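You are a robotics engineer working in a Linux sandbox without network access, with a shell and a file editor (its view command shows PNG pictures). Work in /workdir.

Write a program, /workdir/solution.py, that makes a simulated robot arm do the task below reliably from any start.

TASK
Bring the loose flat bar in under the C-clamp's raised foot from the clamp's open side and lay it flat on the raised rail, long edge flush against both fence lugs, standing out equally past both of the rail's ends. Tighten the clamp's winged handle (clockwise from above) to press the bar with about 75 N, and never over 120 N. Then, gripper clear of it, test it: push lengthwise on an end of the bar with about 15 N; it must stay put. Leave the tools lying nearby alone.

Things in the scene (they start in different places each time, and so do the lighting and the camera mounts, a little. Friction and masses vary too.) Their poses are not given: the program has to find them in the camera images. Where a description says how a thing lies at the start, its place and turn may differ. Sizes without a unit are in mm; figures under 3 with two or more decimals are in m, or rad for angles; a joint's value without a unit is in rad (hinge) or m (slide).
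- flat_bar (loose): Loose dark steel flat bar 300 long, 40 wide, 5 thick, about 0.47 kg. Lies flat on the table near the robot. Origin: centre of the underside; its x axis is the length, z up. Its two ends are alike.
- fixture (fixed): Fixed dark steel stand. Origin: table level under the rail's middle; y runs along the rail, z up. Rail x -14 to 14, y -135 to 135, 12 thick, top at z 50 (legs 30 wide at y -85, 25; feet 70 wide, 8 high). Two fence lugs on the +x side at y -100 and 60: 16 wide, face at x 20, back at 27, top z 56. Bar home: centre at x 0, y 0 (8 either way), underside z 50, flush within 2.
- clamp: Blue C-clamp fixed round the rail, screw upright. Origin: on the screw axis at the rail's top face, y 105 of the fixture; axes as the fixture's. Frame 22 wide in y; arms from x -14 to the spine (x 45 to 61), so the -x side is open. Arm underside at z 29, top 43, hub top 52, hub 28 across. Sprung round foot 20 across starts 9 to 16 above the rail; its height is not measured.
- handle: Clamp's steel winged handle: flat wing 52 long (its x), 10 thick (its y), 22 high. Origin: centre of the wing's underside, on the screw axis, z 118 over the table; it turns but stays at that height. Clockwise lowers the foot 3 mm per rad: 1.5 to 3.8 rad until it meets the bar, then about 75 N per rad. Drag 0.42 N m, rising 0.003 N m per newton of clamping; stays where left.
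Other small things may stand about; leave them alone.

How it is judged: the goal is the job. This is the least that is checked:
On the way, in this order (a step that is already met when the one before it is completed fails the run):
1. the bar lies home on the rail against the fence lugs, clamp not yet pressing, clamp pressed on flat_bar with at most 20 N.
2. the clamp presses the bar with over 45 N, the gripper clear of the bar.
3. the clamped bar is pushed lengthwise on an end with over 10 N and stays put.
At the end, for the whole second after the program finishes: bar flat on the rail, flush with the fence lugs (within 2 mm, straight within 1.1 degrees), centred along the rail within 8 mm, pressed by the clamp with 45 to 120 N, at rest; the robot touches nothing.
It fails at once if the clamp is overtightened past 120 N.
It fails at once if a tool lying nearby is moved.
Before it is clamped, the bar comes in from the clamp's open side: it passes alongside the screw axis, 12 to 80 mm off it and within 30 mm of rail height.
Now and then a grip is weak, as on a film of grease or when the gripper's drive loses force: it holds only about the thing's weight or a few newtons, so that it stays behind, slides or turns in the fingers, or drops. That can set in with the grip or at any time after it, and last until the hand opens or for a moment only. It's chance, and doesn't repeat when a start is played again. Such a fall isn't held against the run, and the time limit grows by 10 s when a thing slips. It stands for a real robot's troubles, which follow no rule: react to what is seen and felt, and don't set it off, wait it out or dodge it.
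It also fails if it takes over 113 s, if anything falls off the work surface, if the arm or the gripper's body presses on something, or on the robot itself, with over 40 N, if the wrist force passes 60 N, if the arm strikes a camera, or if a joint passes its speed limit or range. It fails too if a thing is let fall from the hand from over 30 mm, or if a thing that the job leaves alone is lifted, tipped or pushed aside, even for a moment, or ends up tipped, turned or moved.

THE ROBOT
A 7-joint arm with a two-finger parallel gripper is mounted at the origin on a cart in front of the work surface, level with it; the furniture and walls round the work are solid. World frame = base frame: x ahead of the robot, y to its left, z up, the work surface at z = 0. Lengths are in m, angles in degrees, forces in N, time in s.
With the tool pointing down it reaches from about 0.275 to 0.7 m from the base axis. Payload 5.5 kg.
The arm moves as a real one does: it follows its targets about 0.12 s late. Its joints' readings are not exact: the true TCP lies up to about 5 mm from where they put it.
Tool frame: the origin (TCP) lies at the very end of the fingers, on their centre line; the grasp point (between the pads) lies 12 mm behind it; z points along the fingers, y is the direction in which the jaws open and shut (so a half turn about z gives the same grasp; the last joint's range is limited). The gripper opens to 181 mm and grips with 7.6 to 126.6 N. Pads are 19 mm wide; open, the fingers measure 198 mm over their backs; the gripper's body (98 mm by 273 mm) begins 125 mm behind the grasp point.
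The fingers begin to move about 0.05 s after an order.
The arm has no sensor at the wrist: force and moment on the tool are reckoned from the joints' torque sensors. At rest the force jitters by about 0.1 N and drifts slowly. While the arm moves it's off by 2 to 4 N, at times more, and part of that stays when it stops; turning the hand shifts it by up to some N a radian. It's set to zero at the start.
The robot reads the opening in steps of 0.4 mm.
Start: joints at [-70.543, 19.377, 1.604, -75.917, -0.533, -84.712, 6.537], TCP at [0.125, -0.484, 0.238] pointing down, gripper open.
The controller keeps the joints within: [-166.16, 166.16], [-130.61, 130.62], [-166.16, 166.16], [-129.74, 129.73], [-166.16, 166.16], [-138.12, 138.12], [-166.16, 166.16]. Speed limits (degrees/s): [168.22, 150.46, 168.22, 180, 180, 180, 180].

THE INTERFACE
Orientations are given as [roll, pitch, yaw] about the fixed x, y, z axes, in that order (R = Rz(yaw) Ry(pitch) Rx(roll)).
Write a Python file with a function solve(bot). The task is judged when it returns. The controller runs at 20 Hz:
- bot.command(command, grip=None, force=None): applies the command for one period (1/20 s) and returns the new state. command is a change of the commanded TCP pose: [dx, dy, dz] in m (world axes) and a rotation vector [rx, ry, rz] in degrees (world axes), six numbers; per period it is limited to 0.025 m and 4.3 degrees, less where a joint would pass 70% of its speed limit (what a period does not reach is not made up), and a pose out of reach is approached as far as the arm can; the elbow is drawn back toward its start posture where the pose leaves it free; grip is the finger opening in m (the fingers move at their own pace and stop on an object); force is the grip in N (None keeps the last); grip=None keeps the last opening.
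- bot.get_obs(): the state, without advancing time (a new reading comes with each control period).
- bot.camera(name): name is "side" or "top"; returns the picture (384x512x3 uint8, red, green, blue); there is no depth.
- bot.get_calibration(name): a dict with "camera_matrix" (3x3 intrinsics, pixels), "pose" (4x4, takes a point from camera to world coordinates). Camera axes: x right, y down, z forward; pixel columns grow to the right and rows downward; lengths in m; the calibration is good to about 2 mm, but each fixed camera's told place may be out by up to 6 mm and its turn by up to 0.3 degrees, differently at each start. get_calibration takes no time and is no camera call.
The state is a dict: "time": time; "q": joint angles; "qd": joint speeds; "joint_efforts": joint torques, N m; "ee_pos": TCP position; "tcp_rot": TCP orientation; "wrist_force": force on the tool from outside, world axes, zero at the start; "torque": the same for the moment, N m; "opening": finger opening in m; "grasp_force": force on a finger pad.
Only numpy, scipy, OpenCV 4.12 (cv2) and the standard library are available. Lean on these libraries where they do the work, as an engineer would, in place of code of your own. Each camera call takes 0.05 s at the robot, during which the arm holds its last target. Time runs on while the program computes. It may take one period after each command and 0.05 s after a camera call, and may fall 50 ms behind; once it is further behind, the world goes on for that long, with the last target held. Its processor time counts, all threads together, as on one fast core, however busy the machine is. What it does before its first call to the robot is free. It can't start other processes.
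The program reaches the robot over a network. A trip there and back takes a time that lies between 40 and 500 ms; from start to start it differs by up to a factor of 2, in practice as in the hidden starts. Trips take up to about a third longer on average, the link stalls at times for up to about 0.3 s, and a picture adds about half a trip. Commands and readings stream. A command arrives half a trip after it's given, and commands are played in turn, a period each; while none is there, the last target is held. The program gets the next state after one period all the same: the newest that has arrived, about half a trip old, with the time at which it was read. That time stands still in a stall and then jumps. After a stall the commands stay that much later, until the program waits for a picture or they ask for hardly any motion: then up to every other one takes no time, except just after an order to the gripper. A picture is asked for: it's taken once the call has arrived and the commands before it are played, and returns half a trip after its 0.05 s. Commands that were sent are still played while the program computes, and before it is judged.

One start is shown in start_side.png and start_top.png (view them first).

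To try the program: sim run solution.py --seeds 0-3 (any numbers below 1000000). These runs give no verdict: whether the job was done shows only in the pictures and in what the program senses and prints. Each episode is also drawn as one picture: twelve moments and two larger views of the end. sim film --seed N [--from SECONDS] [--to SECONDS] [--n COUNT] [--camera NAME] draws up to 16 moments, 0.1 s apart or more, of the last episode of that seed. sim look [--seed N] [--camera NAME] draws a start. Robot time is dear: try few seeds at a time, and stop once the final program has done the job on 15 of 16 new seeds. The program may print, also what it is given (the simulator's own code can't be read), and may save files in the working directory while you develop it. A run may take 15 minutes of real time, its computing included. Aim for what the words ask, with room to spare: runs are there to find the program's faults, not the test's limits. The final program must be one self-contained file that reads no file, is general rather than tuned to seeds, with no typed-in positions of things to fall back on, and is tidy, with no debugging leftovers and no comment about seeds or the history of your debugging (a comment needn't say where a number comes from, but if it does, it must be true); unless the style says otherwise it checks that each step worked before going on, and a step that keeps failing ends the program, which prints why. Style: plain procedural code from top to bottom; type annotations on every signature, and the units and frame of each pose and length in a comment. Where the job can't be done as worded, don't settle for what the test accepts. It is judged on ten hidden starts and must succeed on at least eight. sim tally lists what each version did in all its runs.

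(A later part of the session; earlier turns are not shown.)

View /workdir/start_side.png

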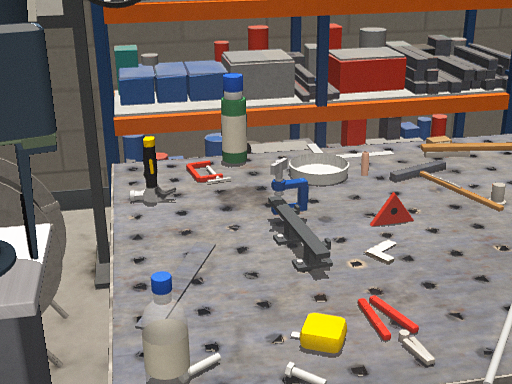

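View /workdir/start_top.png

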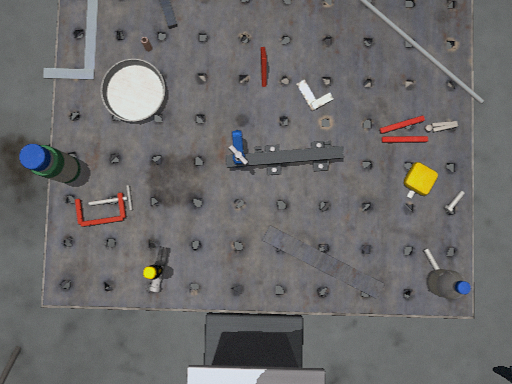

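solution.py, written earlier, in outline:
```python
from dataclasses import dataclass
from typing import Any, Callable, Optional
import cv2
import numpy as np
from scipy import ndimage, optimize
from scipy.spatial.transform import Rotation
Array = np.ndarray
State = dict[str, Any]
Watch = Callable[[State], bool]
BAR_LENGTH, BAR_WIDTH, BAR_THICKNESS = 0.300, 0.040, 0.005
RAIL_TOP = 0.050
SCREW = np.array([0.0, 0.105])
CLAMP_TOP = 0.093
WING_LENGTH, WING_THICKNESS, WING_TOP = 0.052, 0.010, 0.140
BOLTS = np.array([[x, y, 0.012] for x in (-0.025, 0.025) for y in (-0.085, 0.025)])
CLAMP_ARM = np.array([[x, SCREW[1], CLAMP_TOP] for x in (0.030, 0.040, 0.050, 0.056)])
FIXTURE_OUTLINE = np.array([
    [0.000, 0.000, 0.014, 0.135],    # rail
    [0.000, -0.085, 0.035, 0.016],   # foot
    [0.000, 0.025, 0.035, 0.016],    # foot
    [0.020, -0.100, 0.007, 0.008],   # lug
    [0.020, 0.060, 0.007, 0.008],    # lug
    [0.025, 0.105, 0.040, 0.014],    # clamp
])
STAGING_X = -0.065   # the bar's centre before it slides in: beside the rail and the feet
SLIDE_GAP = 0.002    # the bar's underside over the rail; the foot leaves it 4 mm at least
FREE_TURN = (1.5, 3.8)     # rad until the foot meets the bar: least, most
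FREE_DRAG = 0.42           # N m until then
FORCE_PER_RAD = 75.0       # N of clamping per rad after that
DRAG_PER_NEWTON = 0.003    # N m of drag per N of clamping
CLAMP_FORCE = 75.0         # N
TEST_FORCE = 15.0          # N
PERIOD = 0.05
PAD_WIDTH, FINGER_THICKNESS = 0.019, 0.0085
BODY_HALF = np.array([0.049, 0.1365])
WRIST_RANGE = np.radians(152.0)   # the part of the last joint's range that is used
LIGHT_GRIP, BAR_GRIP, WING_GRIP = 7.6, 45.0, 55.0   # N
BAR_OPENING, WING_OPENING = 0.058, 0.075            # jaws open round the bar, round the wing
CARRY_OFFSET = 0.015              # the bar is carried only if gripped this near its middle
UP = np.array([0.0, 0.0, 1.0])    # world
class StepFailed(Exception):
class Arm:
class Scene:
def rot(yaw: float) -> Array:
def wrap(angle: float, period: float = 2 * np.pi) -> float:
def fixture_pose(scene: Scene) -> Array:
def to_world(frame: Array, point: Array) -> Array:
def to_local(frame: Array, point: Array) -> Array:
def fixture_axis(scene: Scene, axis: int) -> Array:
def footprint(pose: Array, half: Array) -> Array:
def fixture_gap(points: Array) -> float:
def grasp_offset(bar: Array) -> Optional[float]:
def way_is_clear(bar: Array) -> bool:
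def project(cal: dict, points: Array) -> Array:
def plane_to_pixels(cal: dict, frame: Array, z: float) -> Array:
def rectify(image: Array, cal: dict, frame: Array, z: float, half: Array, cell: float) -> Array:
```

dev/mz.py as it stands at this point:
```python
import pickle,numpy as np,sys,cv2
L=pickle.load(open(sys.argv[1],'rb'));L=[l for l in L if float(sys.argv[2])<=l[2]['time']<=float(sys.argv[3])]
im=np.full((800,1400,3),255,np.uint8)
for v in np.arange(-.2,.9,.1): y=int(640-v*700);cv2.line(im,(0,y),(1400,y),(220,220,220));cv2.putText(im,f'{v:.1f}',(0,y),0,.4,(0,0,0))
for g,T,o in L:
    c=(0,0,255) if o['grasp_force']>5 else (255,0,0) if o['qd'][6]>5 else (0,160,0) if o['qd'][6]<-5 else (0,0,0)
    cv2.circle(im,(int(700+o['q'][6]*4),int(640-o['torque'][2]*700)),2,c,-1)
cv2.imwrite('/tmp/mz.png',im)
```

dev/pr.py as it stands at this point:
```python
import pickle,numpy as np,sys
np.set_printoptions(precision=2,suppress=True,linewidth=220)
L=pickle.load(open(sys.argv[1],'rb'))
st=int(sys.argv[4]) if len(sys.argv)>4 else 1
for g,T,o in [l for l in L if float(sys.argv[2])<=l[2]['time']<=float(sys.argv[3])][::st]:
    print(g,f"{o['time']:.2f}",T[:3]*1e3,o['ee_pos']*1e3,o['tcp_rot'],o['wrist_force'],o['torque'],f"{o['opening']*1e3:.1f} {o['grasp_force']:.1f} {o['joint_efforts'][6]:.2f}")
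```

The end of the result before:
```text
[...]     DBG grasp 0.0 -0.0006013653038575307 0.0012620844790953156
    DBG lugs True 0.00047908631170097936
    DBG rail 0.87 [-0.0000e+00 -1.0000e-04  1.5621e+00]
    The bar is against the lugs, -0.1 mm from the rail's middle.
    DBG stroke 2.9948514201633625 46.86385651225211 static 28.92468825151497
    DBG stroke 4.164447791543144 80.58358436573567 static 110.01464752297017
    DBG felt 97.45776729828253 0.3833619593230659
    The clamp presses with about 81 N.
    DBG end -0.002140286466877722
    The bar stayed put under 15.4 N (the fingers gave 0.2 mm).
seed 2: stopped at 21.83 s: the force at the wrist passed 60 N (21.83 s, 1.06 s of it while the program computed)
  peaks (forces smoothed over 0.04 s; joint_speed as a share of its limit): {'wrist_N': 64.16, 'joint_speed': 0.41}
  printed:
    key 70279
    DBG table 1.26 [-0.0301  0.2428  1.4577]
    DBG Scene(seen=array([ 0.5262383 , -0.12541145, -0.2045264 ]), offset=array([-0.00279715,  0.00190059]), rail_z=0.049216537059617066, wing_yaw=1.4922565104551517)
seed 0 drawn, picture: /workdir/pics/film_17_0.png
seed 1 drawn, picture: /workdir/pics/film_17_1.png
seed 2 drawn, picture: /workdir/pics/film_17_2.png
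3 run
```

```bash
cd /workdir; ls data; python3 dev/plot.py data/log9798.pkl; cp /tmp/p.png /tmp/p0.png
cat > dev/dr.py <<'E'
import pickle,numpy as np,sys,cv2
ims=[]
for k in sys.argv[1:]:
  D=pickle.load(open(f'data/dbg{k}.pkl','rb'))
  im=np.full((300,800,3),255,np.uint8);cv2.putText(im,k,(60,20),0,.6,(0,0,0))
  for v in np.arange(.3,.85,.1): y=int(450-v*520);cv2.line(im,(0,y),(800,y),(220,220,220));cv2.putText(im,f'{v:.1f}',(0,y),0,.4,(0,0,0))
  for t in range(6): cv2.line(im,(t*150+20,0),(t*150+20,300),(220,220,220))
  for t,d in (D[0] if D else []): cv2.circle(im,(int(20+t*150),int(450-d*520)),2,(0,0,255),-1)
  ims.append(im)
if len(ims)%2: ims.append(im*0)
cv2.imwrite('/tmp/dr.png',np.vstack([np.hstack(ims[i:i+2]) for i in range(0,len(ims),2)]))
E
python3 dev/dr.py 9798 7560; sim film --seed 2 --from 19 --to 21.8 --n 8
```

View /tmp/p0.png

View /tmp/dr.png

View /workdir/pics/film_17_2.png

```text
d0.pkl
d1.pkl
d10.pkl
d11.pkl
d2.pkl
d3.pkl
d4.pkl
d5.pkl
d6.pkl
d7.pkl
d8.pkl
d9.pkl
dbg7560.pkl
dbg9798.pkl
log.pkl
log22782.pkl
log7560.pkl
log9798.pkl
pics22782.pkl
pics7560.pkl
pics9798.pkl
picture: /workdir/pics/part_0_2.png
```

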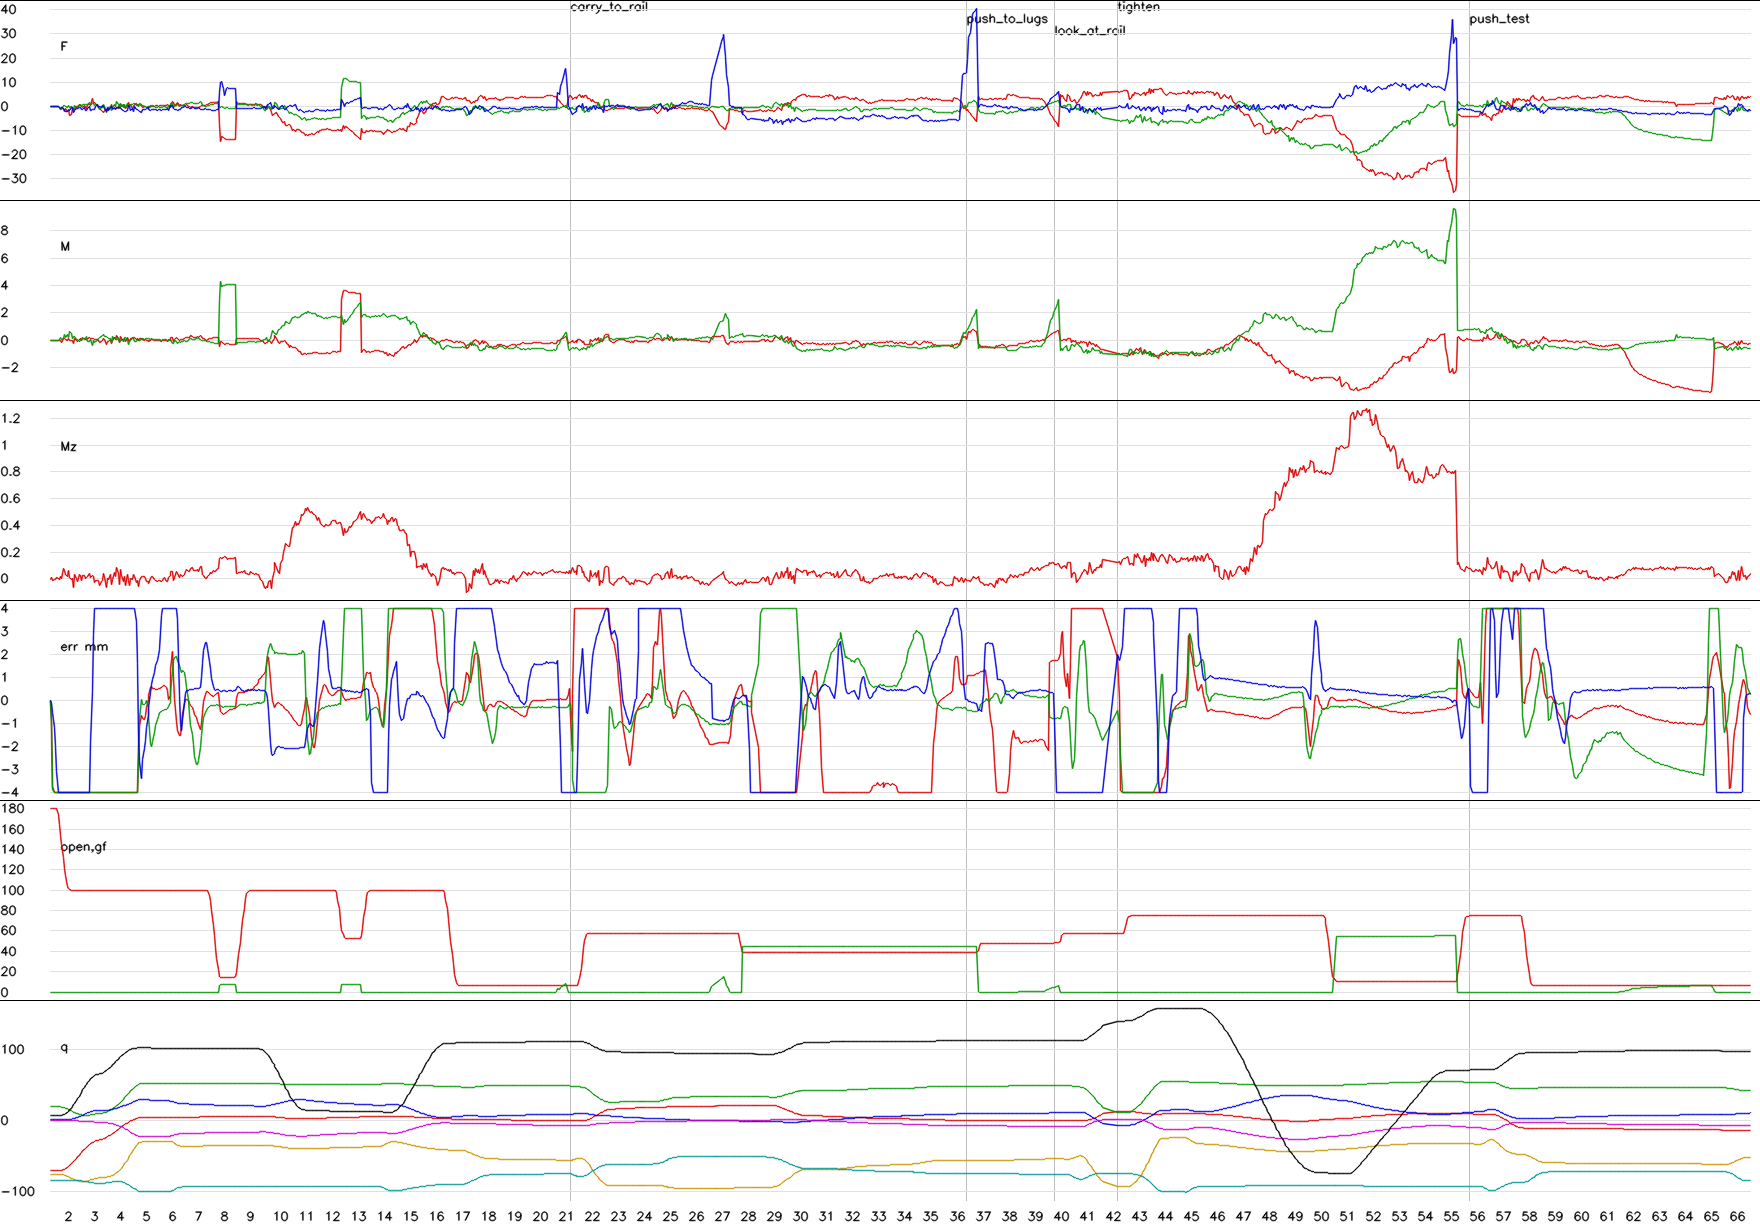

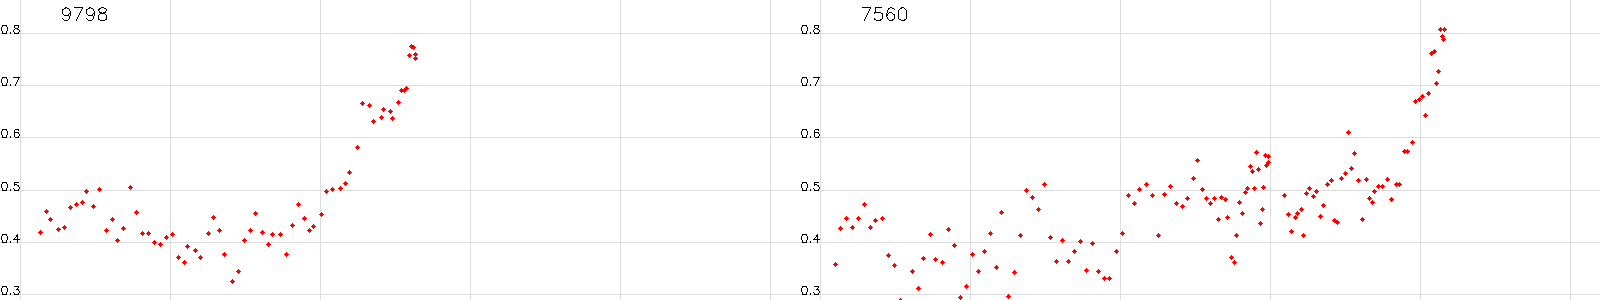

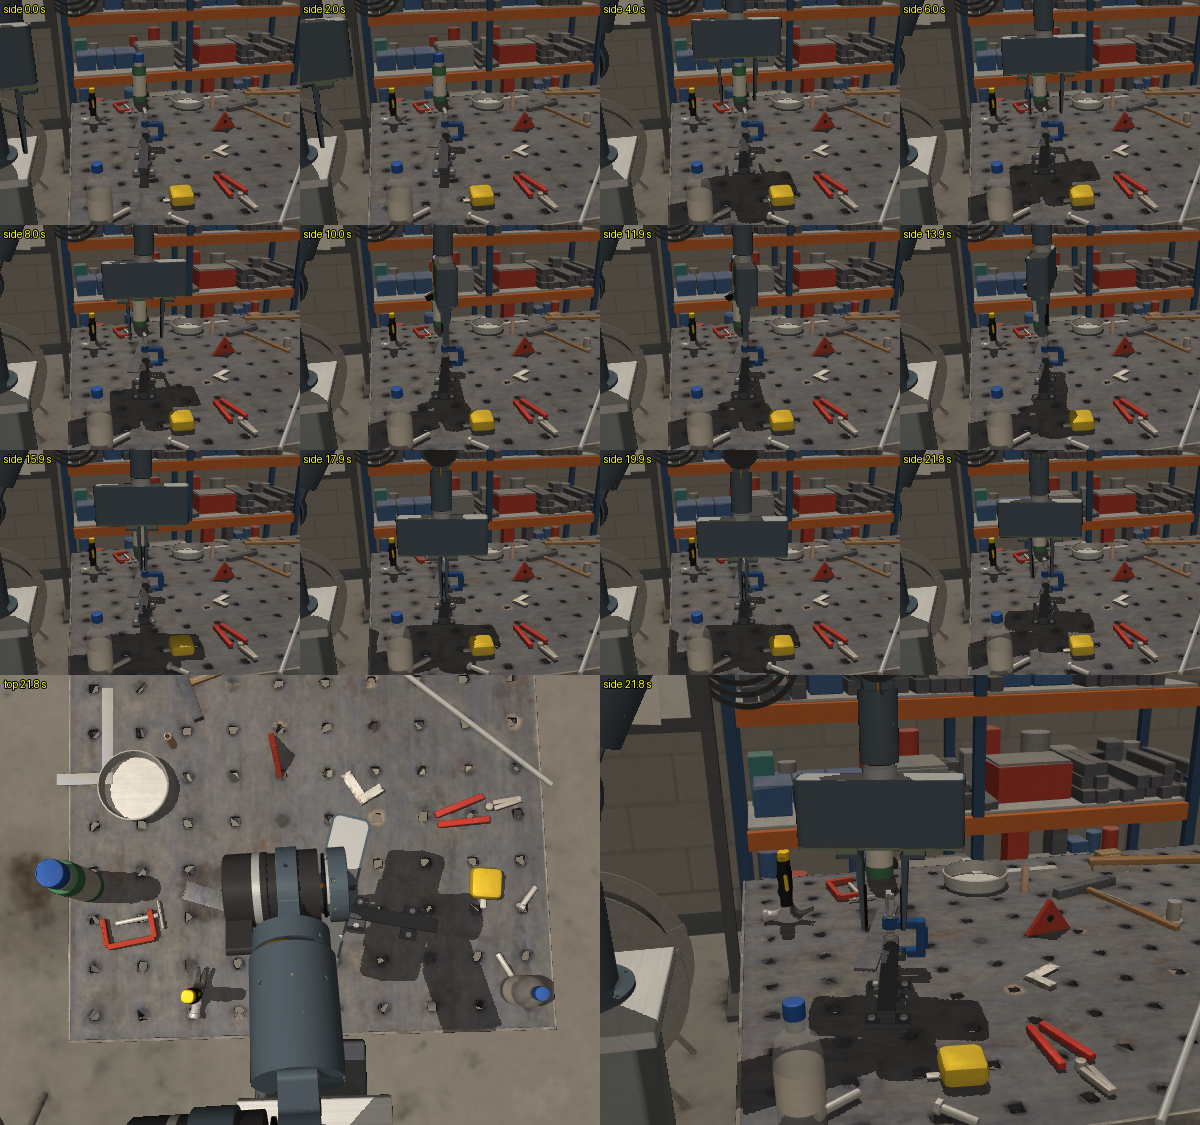

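```bash
cd /workdir; cat > dev/mz.py <<'E'
import pickle,numpy as np,sys,cv2
ims=[]
for k in sys.argv[1:]:
  L=pickle.load(open(f'data/log{k}.pkl','rb'));L=[l for l in L if l[0]=='tighten' or (k=='22782' and 46<l[2]['time']<67)]
  row=[]
  for key,i in(('torque',2),('joint_efforts',6)):
    im=np.full((450,900,3),255,np.uint8)
    o_=400 if i==2 else 600
    for v in np.arange(-.2,2.2,.1): y=int(o_-v*280);cv2.line(im,(0,y),(1400,y),(220,220,220));cv2.putText(im,f'{v:.1f}',(0,y),0,.4,(0,0,0))
    for g,T,o in L:
      c=(0,0,255) if o['grasp_force']>5 else (255,0,0) if o['qd'][6]>5 else (0,160,0) if o['qd'][6]<-5 else (0,0,0)
      v=o[key][i] if i==2 else abs(o[key][i])
      cv2.circle(im,(int(450+o['q'][6]*2.6),int(o_-v*280)),2,c,-1)
    row.append(im)
  ims.append(np.hstack(row))
cv2.imwrite('/tmp/mz.png',np.vstack(ims))
E
python3 dev/mz.py 22782 9798 7560; python3 - <<'E'
import pickle,numpy as np
np.set_printoptions(precision=2,suppress=True,linewidth=220)
for g,T,o in pickle.load(open('/workdir/data/log9798.pkl','rb'))[::3]:
    if 45<o['time']<56: print(f"{o['time']:.2f}",o['q'].round(0),o['qd'][6].round(0),o['joint_efforts'],o['wrist_force'],o['torque'])
E
```

View /tmp/mz.png

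```text
45.05 [   9.   55.   15.  -25.  -13. -101.  159.] 0.0 [  18.47 -134.39   10.62   36.28   -4.5    -4.05    1.01] [ 5.53 -6.5  -1.59] [-1.03 -0.92  0.16]
45.19 [   9.   55.   15.  -25.  -12. -100.  159.] 1.0 [  12.37 -143.18  -39.27  -26.22    8.85    4.34    0.98] [ 6.45 -6.84  0.95] [-1.09 -1.01  0.13]
45.34 [  9.  54.  14. -29. -11. -97. 159.] 0.0 [   8.45 -125.22  -20.46    4.6     6.68    3.6     1.02] [ 5.23 -5.32 -1.23] [-0.86 -0.85  0.15]
45.50 [  9.  54.  13. -32. -10. -94. 159.] 0.0 [   7.37 -128.52  -15.13   15.75    6.89    2.36    0.94] [ 5.42 -6.82 -1.63] [-1.12 -0.91  0.13]
45.65 [  9.  54.  12. -33. -10. -93. 159.] -6.0 [  -1.02 -132.13  -17.54    3.87    7.04    3.01   -1.07] [ 5.7  -6.69 -0.72] [-1.1  -0.94  0.14]
45.79 [  9.  54.  12. -33. -10. -93. 158.] -14.0 [ -13.03 -136.97   -2.05    2.76    3.77    3.08   -0.89] [ 5.54 -5.82  0.07] [-1.   -0.94  0.13]
45.94 [  9.  54.  12. -33. -10. -93. 155.] -22.0 [ -10.01 -133.92   22.33    2.57   -6.96    2.76   -0.9 ] [ 6.1  -4.16 -1.15] [-0.67 -1.04  0.19]
46.09 [  9.  54.  13. -34. -11. -93. 151.] -30.0 [ -11.27 -133.64   17.69    1.59   -5.89    2.87   -0.96] [ 5.91 -4.75  0.45] [-0.81 -1.02  0.14]
46.25 [  9.  53.  14. -34. -11. -93. 146.] -38.0 [ -11.72 -134.04   17.22    2.51   -6.32    3.15   -1.06] [ 5.09 -4.04 -0.8 ] [-0.66 -0.84  0.1 ]
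46.40 [  8.  53.  15. -35. -12. -93. 139.] -45.0 [ -11.7  -133.54   17.39    2.77   -6.47    3.5    -1.17] [ 3.99 -3.85 -0.8 ] [-0.61 -0.65  0.02]
46.55 [  8.  53.  16. -35. -13. -93. 132.] -51.0 [ -11.78 -133.24   17.71    2.54   -6.49    3.36   -1.24] [ 4.39 -3.71 -0.76] [-0.62 -0.71  0.01]
46.70 [  7.  53.  18. -36. -14. -93. 124.] -57.0 [ -13.32 -132.92   17.02    2.55   -7.25    3.39   -1.22] [ 3.73 -1.68 -0.73] [-0.27 -0.62  0.02]
46.85 [  7.  52.  19. -36. -15. -93. 115.] -62.0 [ -14.13 -132.08   16.87    2.28   -7.56    3.3    -1.2 ] [ 3.6  -0.62 -0.15] [-0.11 -0.6   0.03]
47.00 [  6.  52.  21. -37. -16. -93. 106.] -66.0 [ -15.19 -132.54   16.52    3.22   -8.28    4.     -1.22] [ 1.11  0.55 -0.93] [ 0.11 -0.16  0.04]
47.14 [  6.  52.  22. -38. -17. -93.  96.] -69.0 [ -16.42 -130.95   16.05    2.94   -8.81    4.22   -1.17] [-0.19  2.03  0.92] [ 0.36 -0.01  0.09]
47.30 [  5.  51.  23. -38. -18. -93.  85.] -72.0 [ -15.96 -131.18   16.85    3.98   -8.85    5.41   -1.2 ] [-3.17  1.03  0.45] [0.18 0.52 0.05]
47.45 [  4.  51.  25. -39. -19. -93.  74.] -74.0 [ -15.7  -131.82   17.28    4.5    -8.84    5.6    -1.22] [-3.54  0.62 -0.83] [0.1  0.64 0.09]
47.59 [  4.  51.  26. -40. -20. -93.  63.] -76.0 [ -15.72 -131.95   17.5     5.12   -8.98    6.17   -1.16] [-5.14  0.4  -1.23] [0.07 0.92 0.15]
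47.75 [  3.  50.  28. -40. -21. -93.  51.] -76.0 [ -15.07 -131.53   18.39    5.92   -8.9     7.38   -1.06] [-8.27 -0.78 -0.88] [-0.16  1.45  0.24]
47.88 [  3.  50.  29. -41. -22. -93.  41.] -77.0 [ -14.62 -129.92   18.72    4.94   -8.57    7.06   -1.06] [-7.24 -1.06  0.6 ] [-0.18  1.22  0.25]
48.05 [  2.  50.  30. -41. -23. -93.  28.] -76.0 [ -12.77 -130.83   20.18    5.68   -7.86    7.65   -1.01] [-7.92 -3.73 -0.93] [-0.68  1.37  0.28]
48.19 [  1.  50.  31. -42. -23. -93.  17.] -75.0 [ -12.04 -130.2    20.94    6.39   -7.7     8.88   -0.81] [-11.2   -5.45  -0.03] [-0.92  1.91  0.48]
48.35 [  1.  50.  33. -42. -24. -93.   5.] -73.0 [ -11.02 -130.12   21.56    6.29   -7.27    8.63   -0.73] [-10.7   -6.55  -0.36] [-1.11  1.82  0.52]
48.49 [  1.  49.  33. -43. -25. -93.  -5.] -71.0 [  -9.49 -129.38   22.52    5.74   -6.51    8.29   -0.69] [-9.86 -8.38  0.25] [-1.42  1.67  0.54]
48.65 [  0.  49.  34. -43. -25. -93. -16.] -67.0 [  -9.19 -130.31   22.64    6.5    -6.47    8.2    -0.6 ] [-10.5   -8.98  -1.26] [-1.53  1.75  0.63]
48.80 [ -0.  49.  35. -44. -26. -93. -26.] -63.0 [  -7.75 -129.38   23.32    5.89   -5.76    7.83   -0.52] [ -9.66 -10.54  -0.38] [-1.79  1.64  0.67]
48.95 [ -0.  49.  36. -44. -26. -93. -35.] -59.0 [  -6.84 -129.64   23.64    5.85   -5.31    7.34   -0.44] [ -8.66 -11.58  -1.13] [-2.    1.45  0.69]
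49.10 [ -1.  49.  36. -44. -26. -93. -43.] -53.0 [  -4.69 -128.17   24.87    5.48   -4.3     7.81   -0.29] [ -9.3  -14.66   0.8 ] [-2.45  1.62  0.83]
49.23 [ -1.  49.  36. -44. -26. -93. -50.] -49.0 [  -5.45 -128.7    23.82    5.65   -4.69    7.21   -0.32] [ -8.65 -13.04  -0.16] [-2.23  1.47  0.76]
49.38 [ -1.  49.  36. -44. -26. -93. -57.] -42.0 [  -1.62 -127.78   20.89    6.38   -3.27    6.49   -0.28] [ -5.92 -14.55  -0.84] [-2.48  0.98  0.77]
49.53 [ -1.  49.  36. -44. -26. -93. -63.] -34.0 [  10.3  -123.15    1.82   14.41    0.84    6.93   -0.17] [ -6.53 -15.46  -1.42] [-2.63  1.04  0.82]
49.70 [ -1.  49.  36. -44. -26. -93. -68.] -26.0 [  27.22 -112.48  -14.17   29.8     9.77    6.77   -0.14] [ -5.06 -15.53  -1.08] [-2.63  0.81  0.79]
49.84 [ -1.  49.  35. -44. -26. -93. -71.] -17.0 [ 26.35 -98.95 -10.31  49.47   9.28   7.13  -0.06] [ -4.9  -16.38  -0.33] [-2.75  0.82  0.83]
50.00 [ -0.  49.  34. -44. -25. -93. -73.] -8.0 [ 26.66 -59.16 -11.84  45.72   9.59   7.49   0.02] [ -4.55 -17.02   0.45] [-2.88  0.81  0.87]
50.15 [  1.  49.  33. -43. -25. -93. -73.] -3.0 [ 24.19 -54.04  -9.82  44.86   9.5    7.58  -0.07] [ -3.78 -16.42  -0.08] [-2.78  0.62  0.81]
50.30 [  1.  50.  32. -42. -24. -93. -74.] -2.0 [ 23.89 -65.65 -10.34  46.25   9.29   8.19  -0.08] [ -4.21 -16.18  -0.52] [-2.73  0.71  0.81]
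50.45 [  1.  50.  32. -42. -24. -93. -74.] -2.0 [ 24.13 -64.13 -10.79  46.06   9.3    8.5   -0.11] [ -3.87 -15.99  -0.44] [-2.71  0.66  0.8 ]
50.58 [  2.  50.  31. -42. -23. -93. -74.] -2.0 [ 24.18 -62.09 -10.95  46.15   9.26   7.85  -0.11] [ -3.94 -15.88  -0.52] [-2.69  0.66  0.79]
50.73 [  2.  50.  30. -41. -23. -93. -75.] -2.0 [ 24.18 -62.16 -11.2   46.27   9.29   7.58  -0.09] [ -4.07 -15.91  -0.38] [-2.69  0.68  0.8 ]
50.90 [  2.  50.  29. -41. -22. -93. -75.] -1.0 [ 24.03 -60.91 -10.84  47.84   9.01   7.41   0.09] [ -9.75 -16.88   2.68] [-2.95  2.23  0.98]
51.02 [  3.  50.  29. -41. -22. -93. -75.] -1.0 [ 21.35 -62.92  -6.73  46.45   8.34   7.29   0.1 ] [-11.18 -15.73   5.43] [-2.63  2.65  0.98]
51.19 [  3.  50.  28. -40. -21. -93. -75.] -1.0 [ 25.63 -60.33 -12.33  48.9    9.17   7.16   0.09] [-11.62 -17.63   3.38] [-3.17  2.73  0.97]
51.35 [  3.  50.  28. -40. -21. -93. -75.] -0.0 [ 25.14 -60.14 -12.78  49.37   9.1    6.87   0.52] [-13.49 -17.82   4.66] [-3.23  3.29  0.99]
51.50 [  4.  51.  27. -40. -20. -93. -74.] 27.0 [ 28.27 -57.11 -18.63  52.27   9.52   6.29   2.52] [-16.12 -18.77   4.7 ] [-3.61  4.02  1.24]
51.65 [  4.  51.  25. -39. -19. -93. -68.] 41.0 [ 24.67 -58.91 -12.63  52.03   8.76   6.28   2.39] [-20.96 -18.53   8.51] [-3.43  5.3   1.23]
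51.80 [  5.  51.  24. -38. -18. -93. -62.] 42.0 [ 24.04 -60.33 -12.44  52.21   8.92   6.61   2.37] [-22.46 -19.25   8.33] [-3.61  5.66  1.22]
51.95 [  5.  52.  22. -38. -17. -93. -55.] 43.0 [ 23.49 -61.64 -13.2   53.75   8.39   7.47   2.41] [-25.36 -18.62   7.1 ] [-3.53  6.11  1.26]
52.09 [  6.  52.  21. -37. -16. -93. -49.] 43.0 [ 22.91 -62.48 -13.86  54.31   8.12   7.59   2.37] [-26.   -17.86   6.34] [-3.44  6.24  1.24]
52.25 [  6.  52.  20. -37. -16. -93. -43.] 43.0 [ 21.76 -63.41 -15.    55.02   7.52   7.74   2.32] [-26.93 -16.37   5.7 ] [-3.2   6.43  1.2 ]
52.40 [  7.  52.  19. -36. -15. -93. -36.] 44.0 [ 21.42 -62.73 -15.32  55.24   7.37   8.43   2.36] [-28.75 -16.25   7.28] [-3.11  6.84  1.23]
52.55 [  7.  53.  18. -36. -14. -93. -29.] 44.0 [ 20.19 -62.39 -16.57  54.73   6.83   7.81   2.22] [-27.65 -14.2    7.9 ] [-2.73  6.7   1.11]
52.70 [  8.  53.  17. -35. -13. -93. -23.] 44.0 [ 19.62 -62.95 -17.18  55.23   6.55   8.02   2.21] [-28.45 -13.43   7.47] [-2.6   6.86  1.07]
52.85 [  8.  53.  16. -35. -13. -93. -16.] 44.0 [ 18.63 -62.59 -18.1   54.88   6.09   7.73   2.15] [-27.96 -11.92   8.23] [-2.3   6.83  0.98]
52.98 [  8.  53.  15. -35. -12. -93. -10.] 44.0 [ 17.56 -62.26 -18.99  54.81   5.57   7.76   2.09] [-28.58 -10.55   8.97] [-1.99  6.95  0.95]
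53.14 [  9.  53.  14. -34. -11. -93.  -3.] 44.0 [ 16.05 -62.   -20.2   54.96   4.81   8.02   2.11] [-29.74  -8.47   9.67] [-1.62  7.18  0.96]
53.30 [  9.  54.  13. -34. -11. -93.   4.] 44.0 [ 15.93 -62.65 -20.65  54.72   4.77   7.33   1.98] [-28.07  -7.9    8.72] [-1.53  6.9   0.83]
53.44 [  9.  54.  13. -34. -10. -93.  10.] 44.0 [ 14.54 -62.53 -21.63  55.2    4.08   7.89   2.02] [-30.12  -6.3    9.31] [-1.21  7.26  0.9 ]
53.58 [  9.  54.  12. -33. -10. -93.  16.] 45.0 [ 14.53 -63.95 -21.92  55.59   4.04   7.61   1.97] [-29.24  -6.06   7.37] [-1.23  7.12  0.81]
53.75 [  9.  54.  11. -33.  -9. -93.  24.] 45.0 [ 14.44 -63.9  -22.11  55.59   4.     7.66   1.95] [-29.4   -5.96   7.69] [-1.18  7.17  0.78]
53.89 [ 10.  54.  11. -33.  -9. -93.  30.] 45.0 [ 13.75 -62.86 -22.79  54.47   3.77   6.83   1.89] [-27.53  -4.63   8.98] [-0.88  6.81  0.72]
54.03 [ 10.  54.  10. -33.  -8. -93.  36.] 45.0 [ 12.75 -63.03 -23.61  54.42   3.31   6.66   1.92] [-27.36  -3.21   8.82] [-0.64  6.77  0.75]
54.19 [ 10.  55.  10. -32.  -8. -93.  44.] 45.0 [ 12.51 -62.31 -23.95  53.49   3.24   5.9    1.88] [-25.62  -2.56   9.48] [-0.46  6.42  0.72]
54.33 [ 10.  55.   9. -32.  -8. -93.  50.] 44.0 [ 10.78 -63.65 -24.75  54.11   2.39   6.15   1.96] [-26.62  -0.59   8.36] [-0.14  6.64  0.84]
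54.51 [ 10.  55.   9. -32.  -7. -94.  57.] 37.0 [ 10.42 -64.36 -23.67  52.74   2.44   5.1    1.81] [-23.78  -0.15   8.68] [-0.01  6.15  0.77]
54.63 [ 10.  55.   9. -32.  -7. -94.  61.] 31.0 [ 10.58 -64.48 -23.65  52.59   2.52   4.89   1.78] [-23.13  -0.3    8.37] [-0.04  6.04  0.75]
54.79 [ 10.  55.   9. -32.  -7. -94.  66.] 23.0 [  9.29 -65.74 -21.99  51.74   1.89   4.73   1.75] [-22.4    0.54   8.1 ] [0.15 5.86 0.78]
54.95 [ 10.  55.   9. -32.  -7. -94.  69.] 14.0 [  2.36 -75.62  -6.06  46.02  -2.63   5.36   1.79] [-22.64   1.91   7.58] [0.41 5.83 0.85]
55.09 [ 10.  55.   9. -32.  -7. -94.  70.] 5.0 [ -6.65 -90.75  16.33  36.    -9.51   5.67   1.67] [-21.32  -1.77   7.78] [-0.54  5.58  0.83]
55.25 [ 10.  55.   9. -32.  -8. -94.  71.] 1.0 [ -14.56 -111.01   16.48   21.3    -6.1     8.42    1.74] [-29.31  -8.01  21.72] [-2.37  7.88  0.81]
55.40 [ 10.  55.  10. -32.  -8. -94.  71.] 1.0 [ -13.37 -119.65   17.26    7.54   -6.52   11.02    1.74] [-35.5   -8.25  25.87] [-2.46  9.66  0.79]
55.55 [ 10.  55.  10. -32.  -8. -93.  71.] 0.0 [ -14.7  -129.54   12.14    6.08   -9.22    4.82    0.89] [-3.57  1.28 -0.38] [0.23 0.69 0.11]
55.69 [ 10.  55.  11. -32.  -9. -93.  71.] 1.0 [ -16.97 -145.11   12.01    5.94   -8.51    5.83    0.95] [-4.15  0.33 -1.08] [0.05 0.75 0.07]
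55.85 [ 10.  54.  11. -33.  -9. -93.  71.] 1.0 [ -14.26 -131.21   10.24    6.99   -8.53    6.78    0.94] [-4.3   0.4  -0.93] [0.07 0.78 0.07]
```

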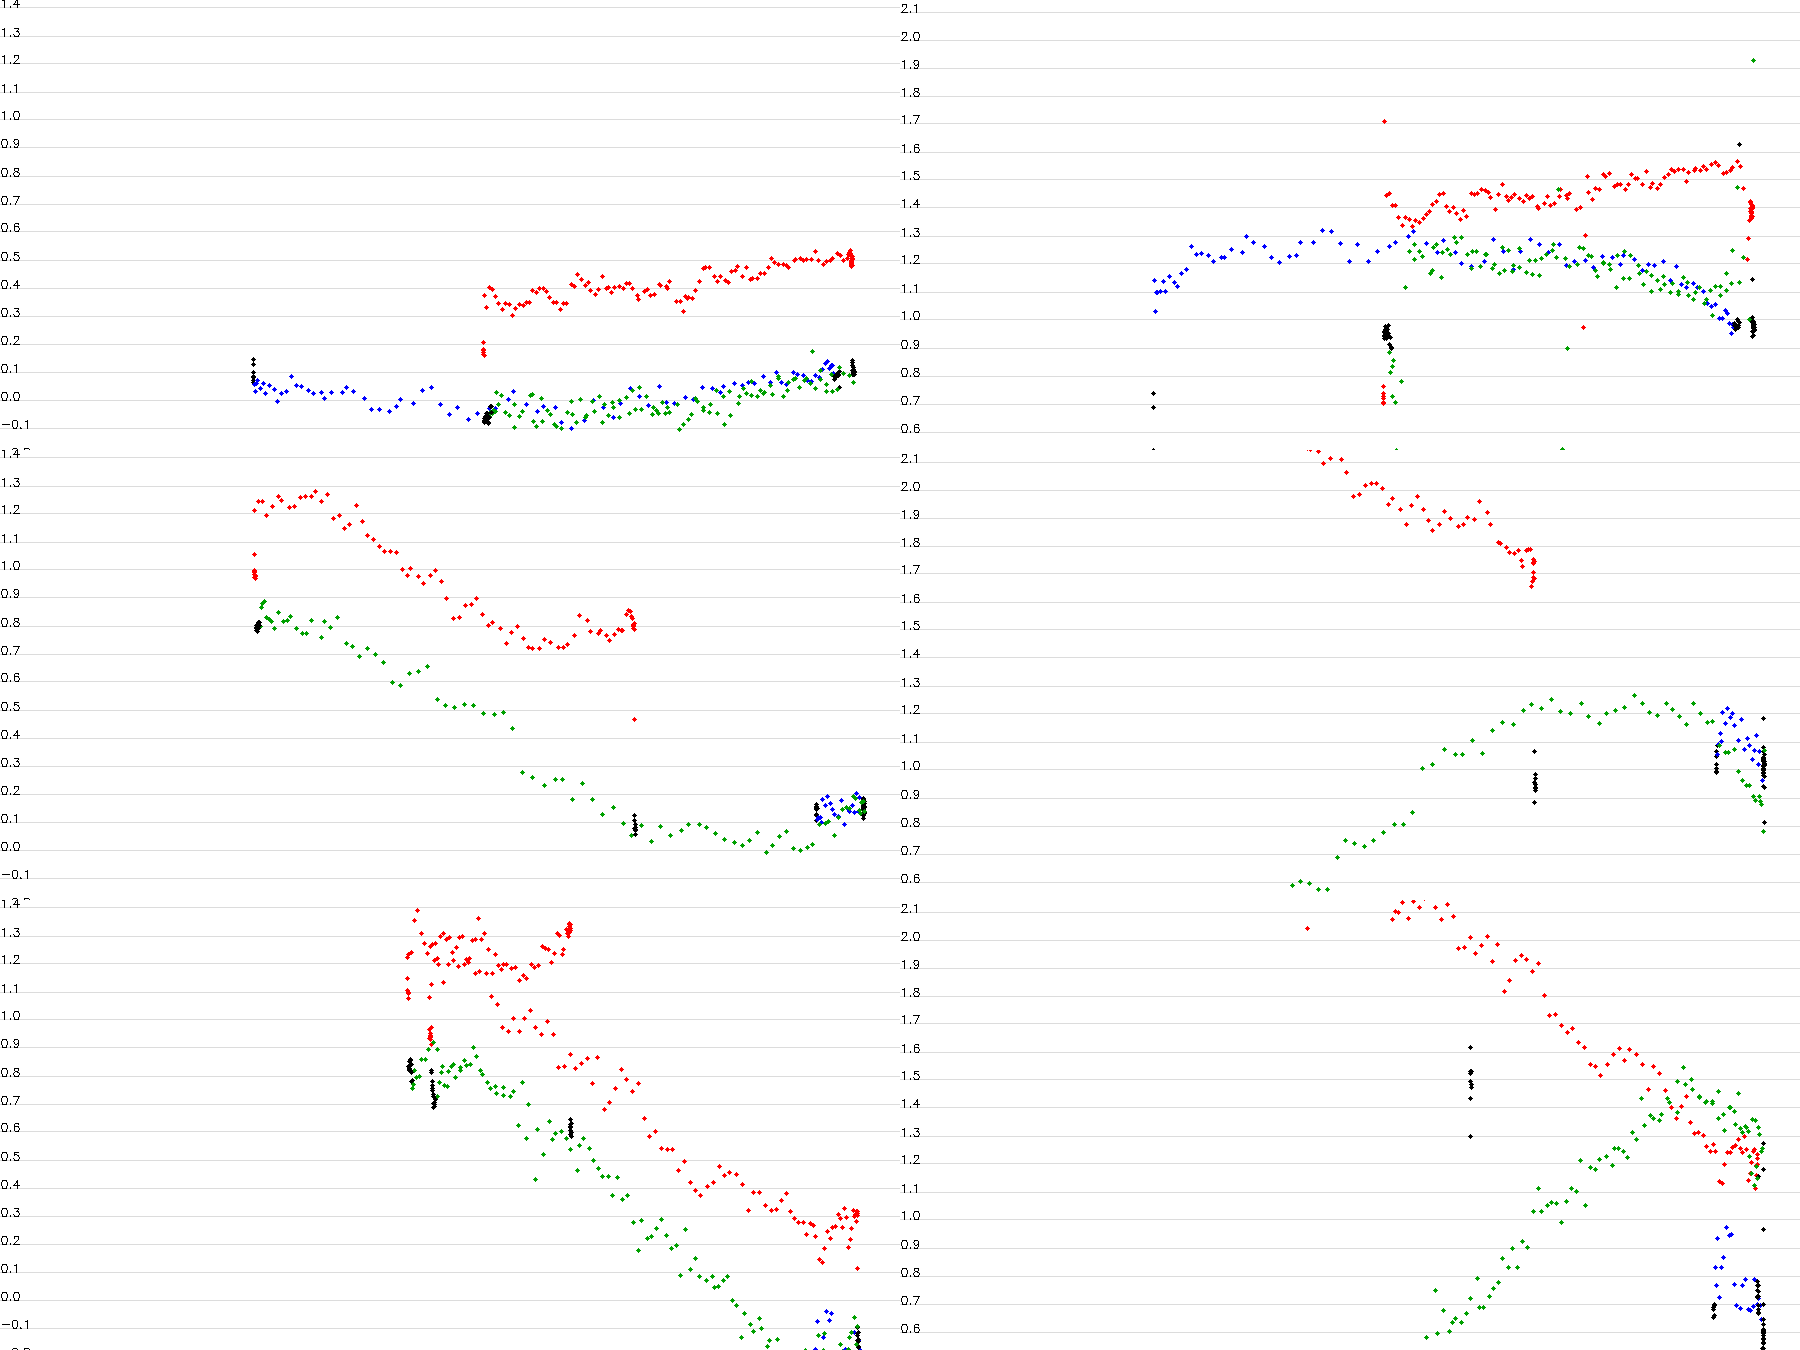

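```bash
cd /workdir; cat > dev/an.py <<'E'
import pickle,numpy as np,sys
from scipy.spatial.transform import Rotation as R
np.set_printoptions(precision=3,suppress=True,linewidth=220)
for k in sys.argv[1:]:
    L=pickle.load(open(f'data/log{k}.pkl','rb'))
    O=[o for g,T,o in L]
    gf=np.array([o['grasp_force'] for o in O]);free=np.convolve(gf>0,np.ones(9),'same')==0
    Rm=R.from_euler('xyz',[o['tcp_rot'] for o in O],degrees=True)
    F=Rm.inv().apply([o['wrist_force'] for o in O]);M=Rm.inv().apply([o['torque'] for o in O])
    A=np.c_[F,np.ones(len(F))]
    w=np.linalg.lstsq(A[free],M[free],rcond=None)[0]
    print(k,'\n',w.T,(A@w-M)[free].std(0),M[free].std(0))
    tg=np.array([g=='tighten' for g,T,o in L]) if k!='22782' else np.array([46<o['time']<67 for o in O])
    y=np.unwrap(np.radians([o['tcp_rot'][2] for o in O]));m=tg&free
    for H in (1,2,3):
        B=np.c_[np.ones(len(y)),np.column_stack([f(h*y) for h in range(1,H+1) for f in(np.cos,np.sin)])]
        print(H,[(B@np.linalg.lstsq(B[m],v[m],rcond=None)[0]-v)[m].std().round(3) for v in (M[:,2],F[:,0],F[:,1])])
    B=np.c_[np.ones(len(y)),np.cos(y),np.sin(y)]
    print(np.linalg.lstsq(B[free],F[free],rcond=None)[0].T)
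E
python3 dev/an.py 22782 9798 7560
```

```text
22782 
 [[-0.002 -0.062  0.007  0.004]
 [ 0.062 -0.003 -0.03  -0.014]
 [-0.008  0.039  0.001 -0.003]] [0.019 0.019 0.016] [0.119 0.112 0.07 ]
1 [np.float64(0.03), np.float64(0.719), np.float64(0.711)]
2 [np.float64(0.03), np.float64(0.719), np.float64(0.705)]
3 [np.float64(0.03), np.float64(0.704), np.float64(0.69)]
[[-0.865 -1.539 -2.155]
 [-1.415  1.953 -1.523]
 [ 1.554 -0.064 -0.018]]
9798 
 [[-0.    -0.168 -0.033 -0.006]
 [ 0.168 -0.    -0.011 -0.014]
 [ 0.046  0.014 -0.    -0.   ]] [0.032 0.026 0.019] [0.619 0.78  0.203]
1 [np.float64(0.034), np.float64(0.795), np.float64(0.731)]
2 [np.float64(0.032), np.float64(0.747), np.float64(0.687)]
3 [np.float64(0.031), np.float64(0.724), np.float64(0.679)]
[[-7.669 -2.397 -7.909]
 [-3.536  8.002 -2.109]
 [ 0.757 -0.111 -0.042]]
7560 
 [[-0.002 -0.029  0.018 -0.001]
 [ 0.031  0.    -0.061 -0.003]
 [-0.024  0.079  0.    -0.001]] [0.032 0.038 0.03 ] [0.127 0.107 0.365]
1 [np.float64(0.065), np.float64(0.796), np.float64(0.799)]
2 [np.float64(0.065), np.float64(0.795), np.float64(0.794)]
3 [np.float64(0.064), np.float64(0.753), np.float64(0.79)]
[[ 5.115 -2.864  5.264]
 [-2.272 -5.677 -3.247]
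 [-0.411  0.316 -0.148]]
```

```bash
cd /workdir; cat > dev/an2.py <<'E'
import pickle,numpy as np,sys,cv2
from scipy.spatial.transform import Rotation as R
np.set_printoptions(precision=3,suppress=True,linewidth=220)
ims=[]
for k in sys.argv[1:]:
    L=pickle.load(open(f'data/log{k}.pkl','rb'));L=[l for i,l in enumerate(L) if l[2]['time']>L[i-1][2]['time']]
    O=[o for g,T,o in L];t=np.array([o['time'] for o in O])
    gf=np.array([o['grasp_force'] for o in O]);free=np.convolve(gf>0,np.ones(5),'same')==0
    Rm=R.from_euler('xyz',[o['tcp_rot'] for o in O],degrees=True)
    F=Rm.inv().apply([o['wrist_force'] for o in O]);M=Rm.inv().apply([o['torque'] for o in O])
    tg=np.array([g=='tighten' for g,T,o in L]) if k!='22782' else (t>46)&(t<67)
    y=np.unwrap(np.radians([o['tcp_rot'][2] for o in O]));m=tg&free
    A=np.stack([np.cross(e,F) for e in np.eye(3)],-1)
    r=np.linalg.lstsq(A[free].reshape(-1,3),M[free].ravel(),rcond=None)[0]
    E=M-np.cross(r,F)
    B=np.c_[np.ones(len(y)),np.cos(y),np.sin(y)]
    fit=lambda v:v-B@np.linalg.lstsq(B[m],v[m],rcond=None)[0]
    E=fit(E);Fr=fit(F);Mr=fit(M)
    n=Fr[m,0];print(k,r,E[m].std(0),'ac',[round(np.corrcoef(n[j:],n[:-j])[0,1],2) for j in(1,2,3,5,8,12)],'acE',[round(np.corrcoef(E[m,2][j:],E[m,2][:-j])[0,1],2) for j in(1,2,3,5,8,12)])
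    d=np.array([0,0,.275])-r
    # Fc xy from E xy with Fcz = Fr z
    Fz=Fr[:,2];Fcy=(d[1]*Fz-E[:,0])/d[2];Fcx=(E[:,1]+d[0]*Fz)/d[2]
    clean=E[:,2]-(d[0]*Fcy-d[1]*Fcx)
    Mb=Mr[:,:2]-np.cross([0,0,.275],Fr)[:,:2]
    im=np.full((420,1800,3),255,np.uint8);tt=t[tg];X=(tt-tt[0])/(tt[-1]-tt[0])*1750+40
    for v in np.arange(-.3,1,.1): yy=int(310-v*320);cv2.line(im,(0,yy),(1800,yy),(220,220,220));cv2.putText(im,f'{v:.1f}',(0,yy),0,.4,(0,0,0))
    for v,c in((-Mr[:,2],(0,0,255)),(-clean,(255,0,0)),(Fr[:,0]/100,(0,160,0)),(Fr[:,1]/100,(160,160,0)),(Fr[:,2]/100,(160,0,160)),((y-y[tg].min())/6,(0,0,0))):
        cv2.polylines(im,[np.c_[X,310-v[tg]*320].astype(np.int32)],False,c,1,cv2.LINE_AA)
    ims.append(im)
cv2.imwrite('/tmp/a.png',np.vstack(ims))
E
python3 dev/an2.py 22782 9798 7560
```

View /tmp/a.png

```text
22782 [0.038 0.008 0.062] [0.008 0.01  0.009] ac [np.float64(0.55), np.float64(0.28), np.float64(0.2), np.float64(-0.01), np.float64(0.11), np.float64(-0.08)] acE [np.float64(0.14), np.float64(-0.01), np.float64(-0.02), np.float64(-0.11), np.float64(-0.05), np.float64(0.05)]
9798 [ 0.014 -0.046  0.169] [0.025 0.028 0.022] ac [np.float64(0.58), np.float64(0.33), np.float64(0.1), np.float64(-0.05), np.float64(0.14), np.float64(-0.17)] acE [np.float64(0.66), np.float64(0.45), np.float64(0.38), np.float64(0.3), np.float64(0.14), np.float64(-0.14)]
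7560 [0.078 0.025 0.029] [0.017 0.035 0.014] ac [np.float64(0.63), np.float64(0.47), np.float64(0.29), np.float64(0.24), np.float64(0.09), np.float64(-0.07)] acE [np.float64(0.1), np.float64(-0.1), np.float64(0.05), np.float64(0.01), np.float64(-0.02), np.float64(0.04)]
```

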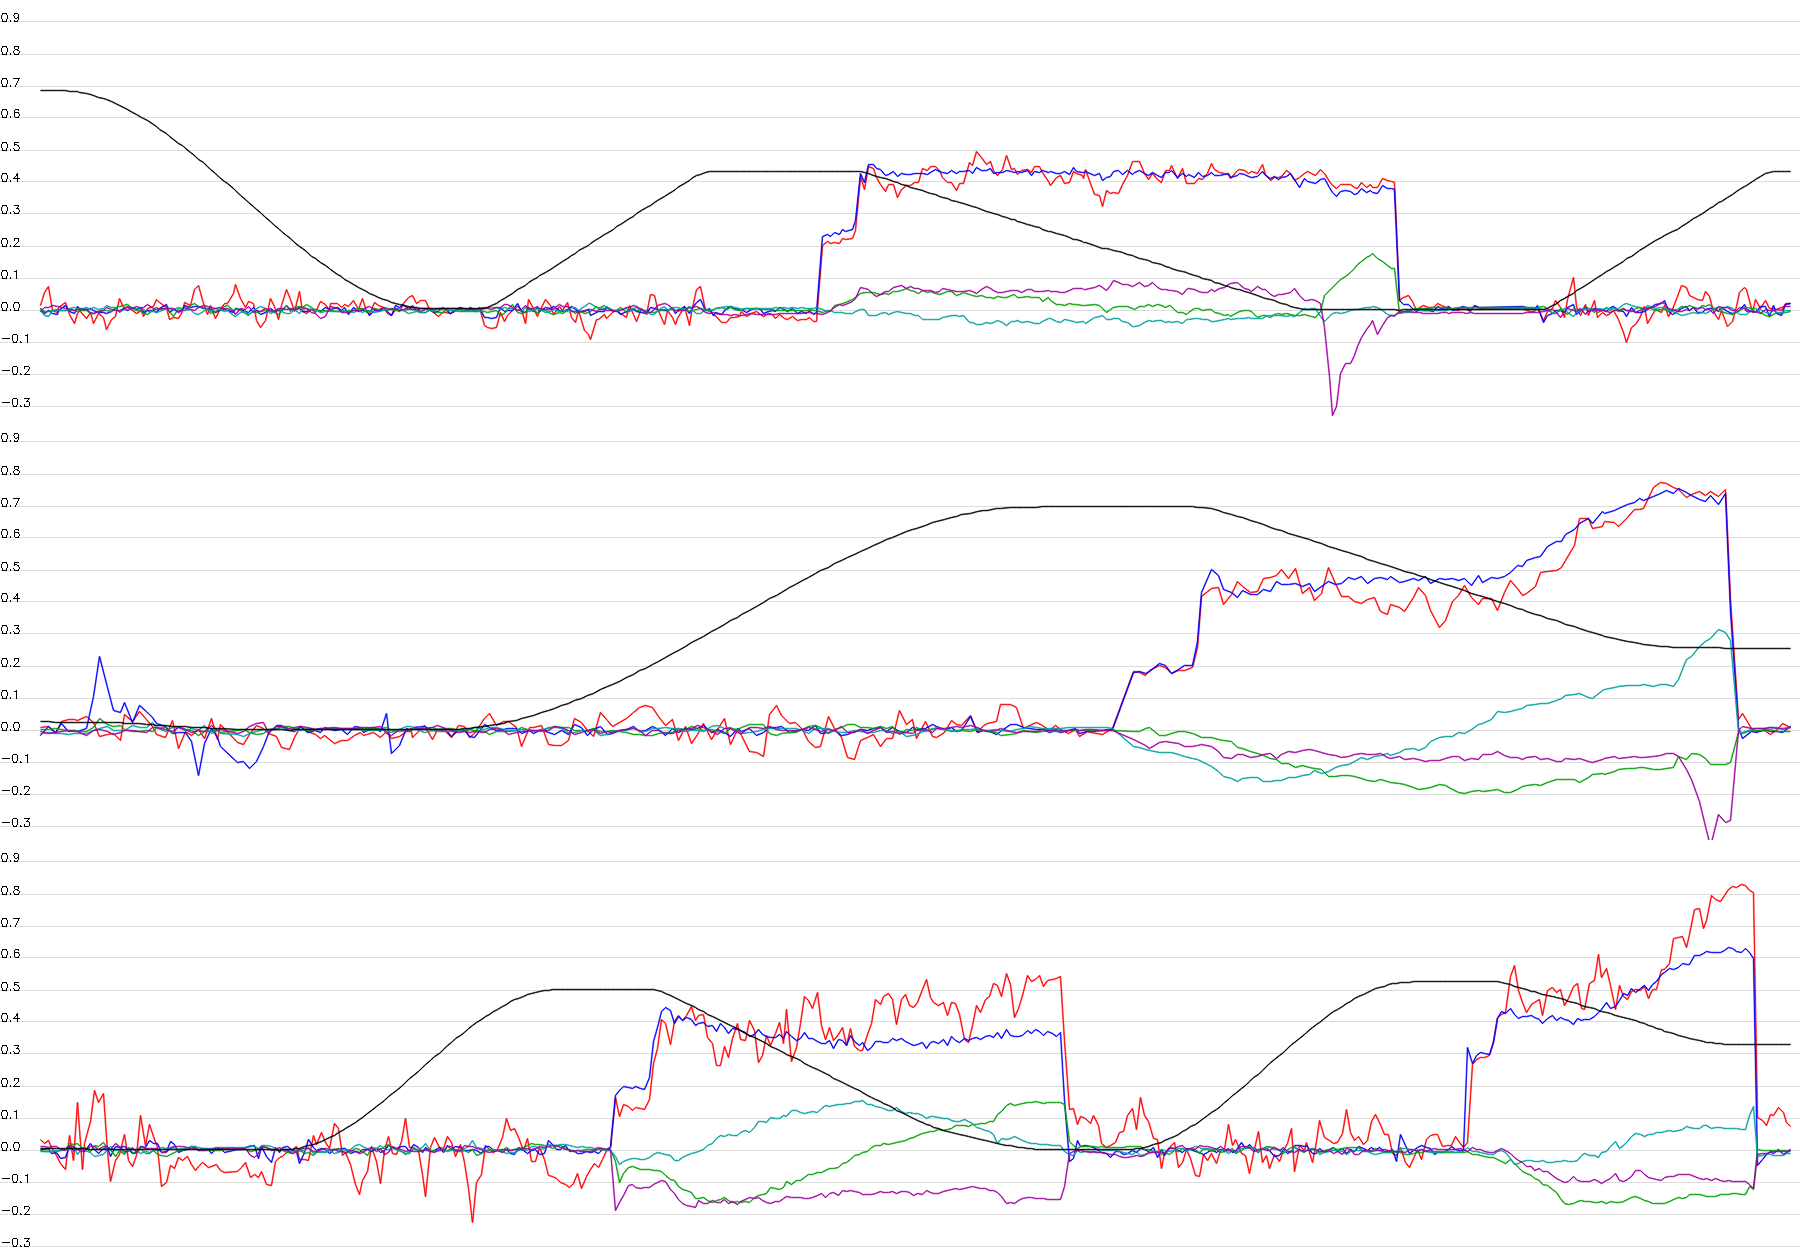

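```bash
cd /workdir; cat > dev/tex.py <<'E'
import sys,pickle,glob,numpy as np,cv2,io,contextlib
sys.path.insert(0,'.');import solution as S
def tint(img,cal,frame,z,half):
    l=np.log(img+5);p=S.rectify(l[...,0]-l[...,2],cal,frame,z,half,.002)
    return cv2.GaussianBlur(p,(0,0),.8)-cv2.blur(p,(25,1))
for f in sorted(glob.glob('data/pics*.pkl')):
    P=[p for p in pickle.load(open(f,'rb')) if p[0]=='top'];cal=P[0][3];im0=P[0][2].astype(np.float32)
    with contextlib.redirect_stdout(io.StringIO()):
        fx=S.find_fixture(im0,cal);b=S.find_bar_on_table(im0,cal,fx)
    T=tint(im0,cal,np.r_[S.to_world(fx,b[:2]),b[2]+fx[2]],.005,np.array([.144,.014]))
    for p in P:
        R=tint(p[2].astype(np.float32),cal,fx+[0,0,np.pi/2],.055,np.array([.204,.022]))
        out=[]
        for t in (T,T[::-1,::-1]):
            m=np.ones_like(t);m[:,-40:]=0
            out.append(S.peak(cv2.matchTemplate(R,t.copy(),cv2.TM_CCOEFF_NORMED,mask=m),.002))
        print(f,[(round(a,2),b) for a,b in out])
E
python3 dev/tex.py
```

```text
data/pics22782.pkl [(0.2, array([ 0.054, -0.008])), (0.33, array([-0.06 , -0.008]))]
data/pics22782.pkl [(0.95, array([0., 0.])), (0.45, array([-0.018,  0.   ]))]
data/pics7560.pkl [(0.23, array([-0.04 , -0.008])), (0.26, array([0.   , 0.008]))]
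data/pics7560.pkl [(0.93, array([-0.002,  0.002])), (0.42, array([-0.022,  0.004]))]
data/pics9798.pkl [(0.24, array([-0.016, -0.008])), (0.29, array([-0.058,  0.004]))]
data/pics9798.pkl [(0.95, array([-0.002,  0.   ])), (0.43, array([-0.02 ,  0.006]))]
```

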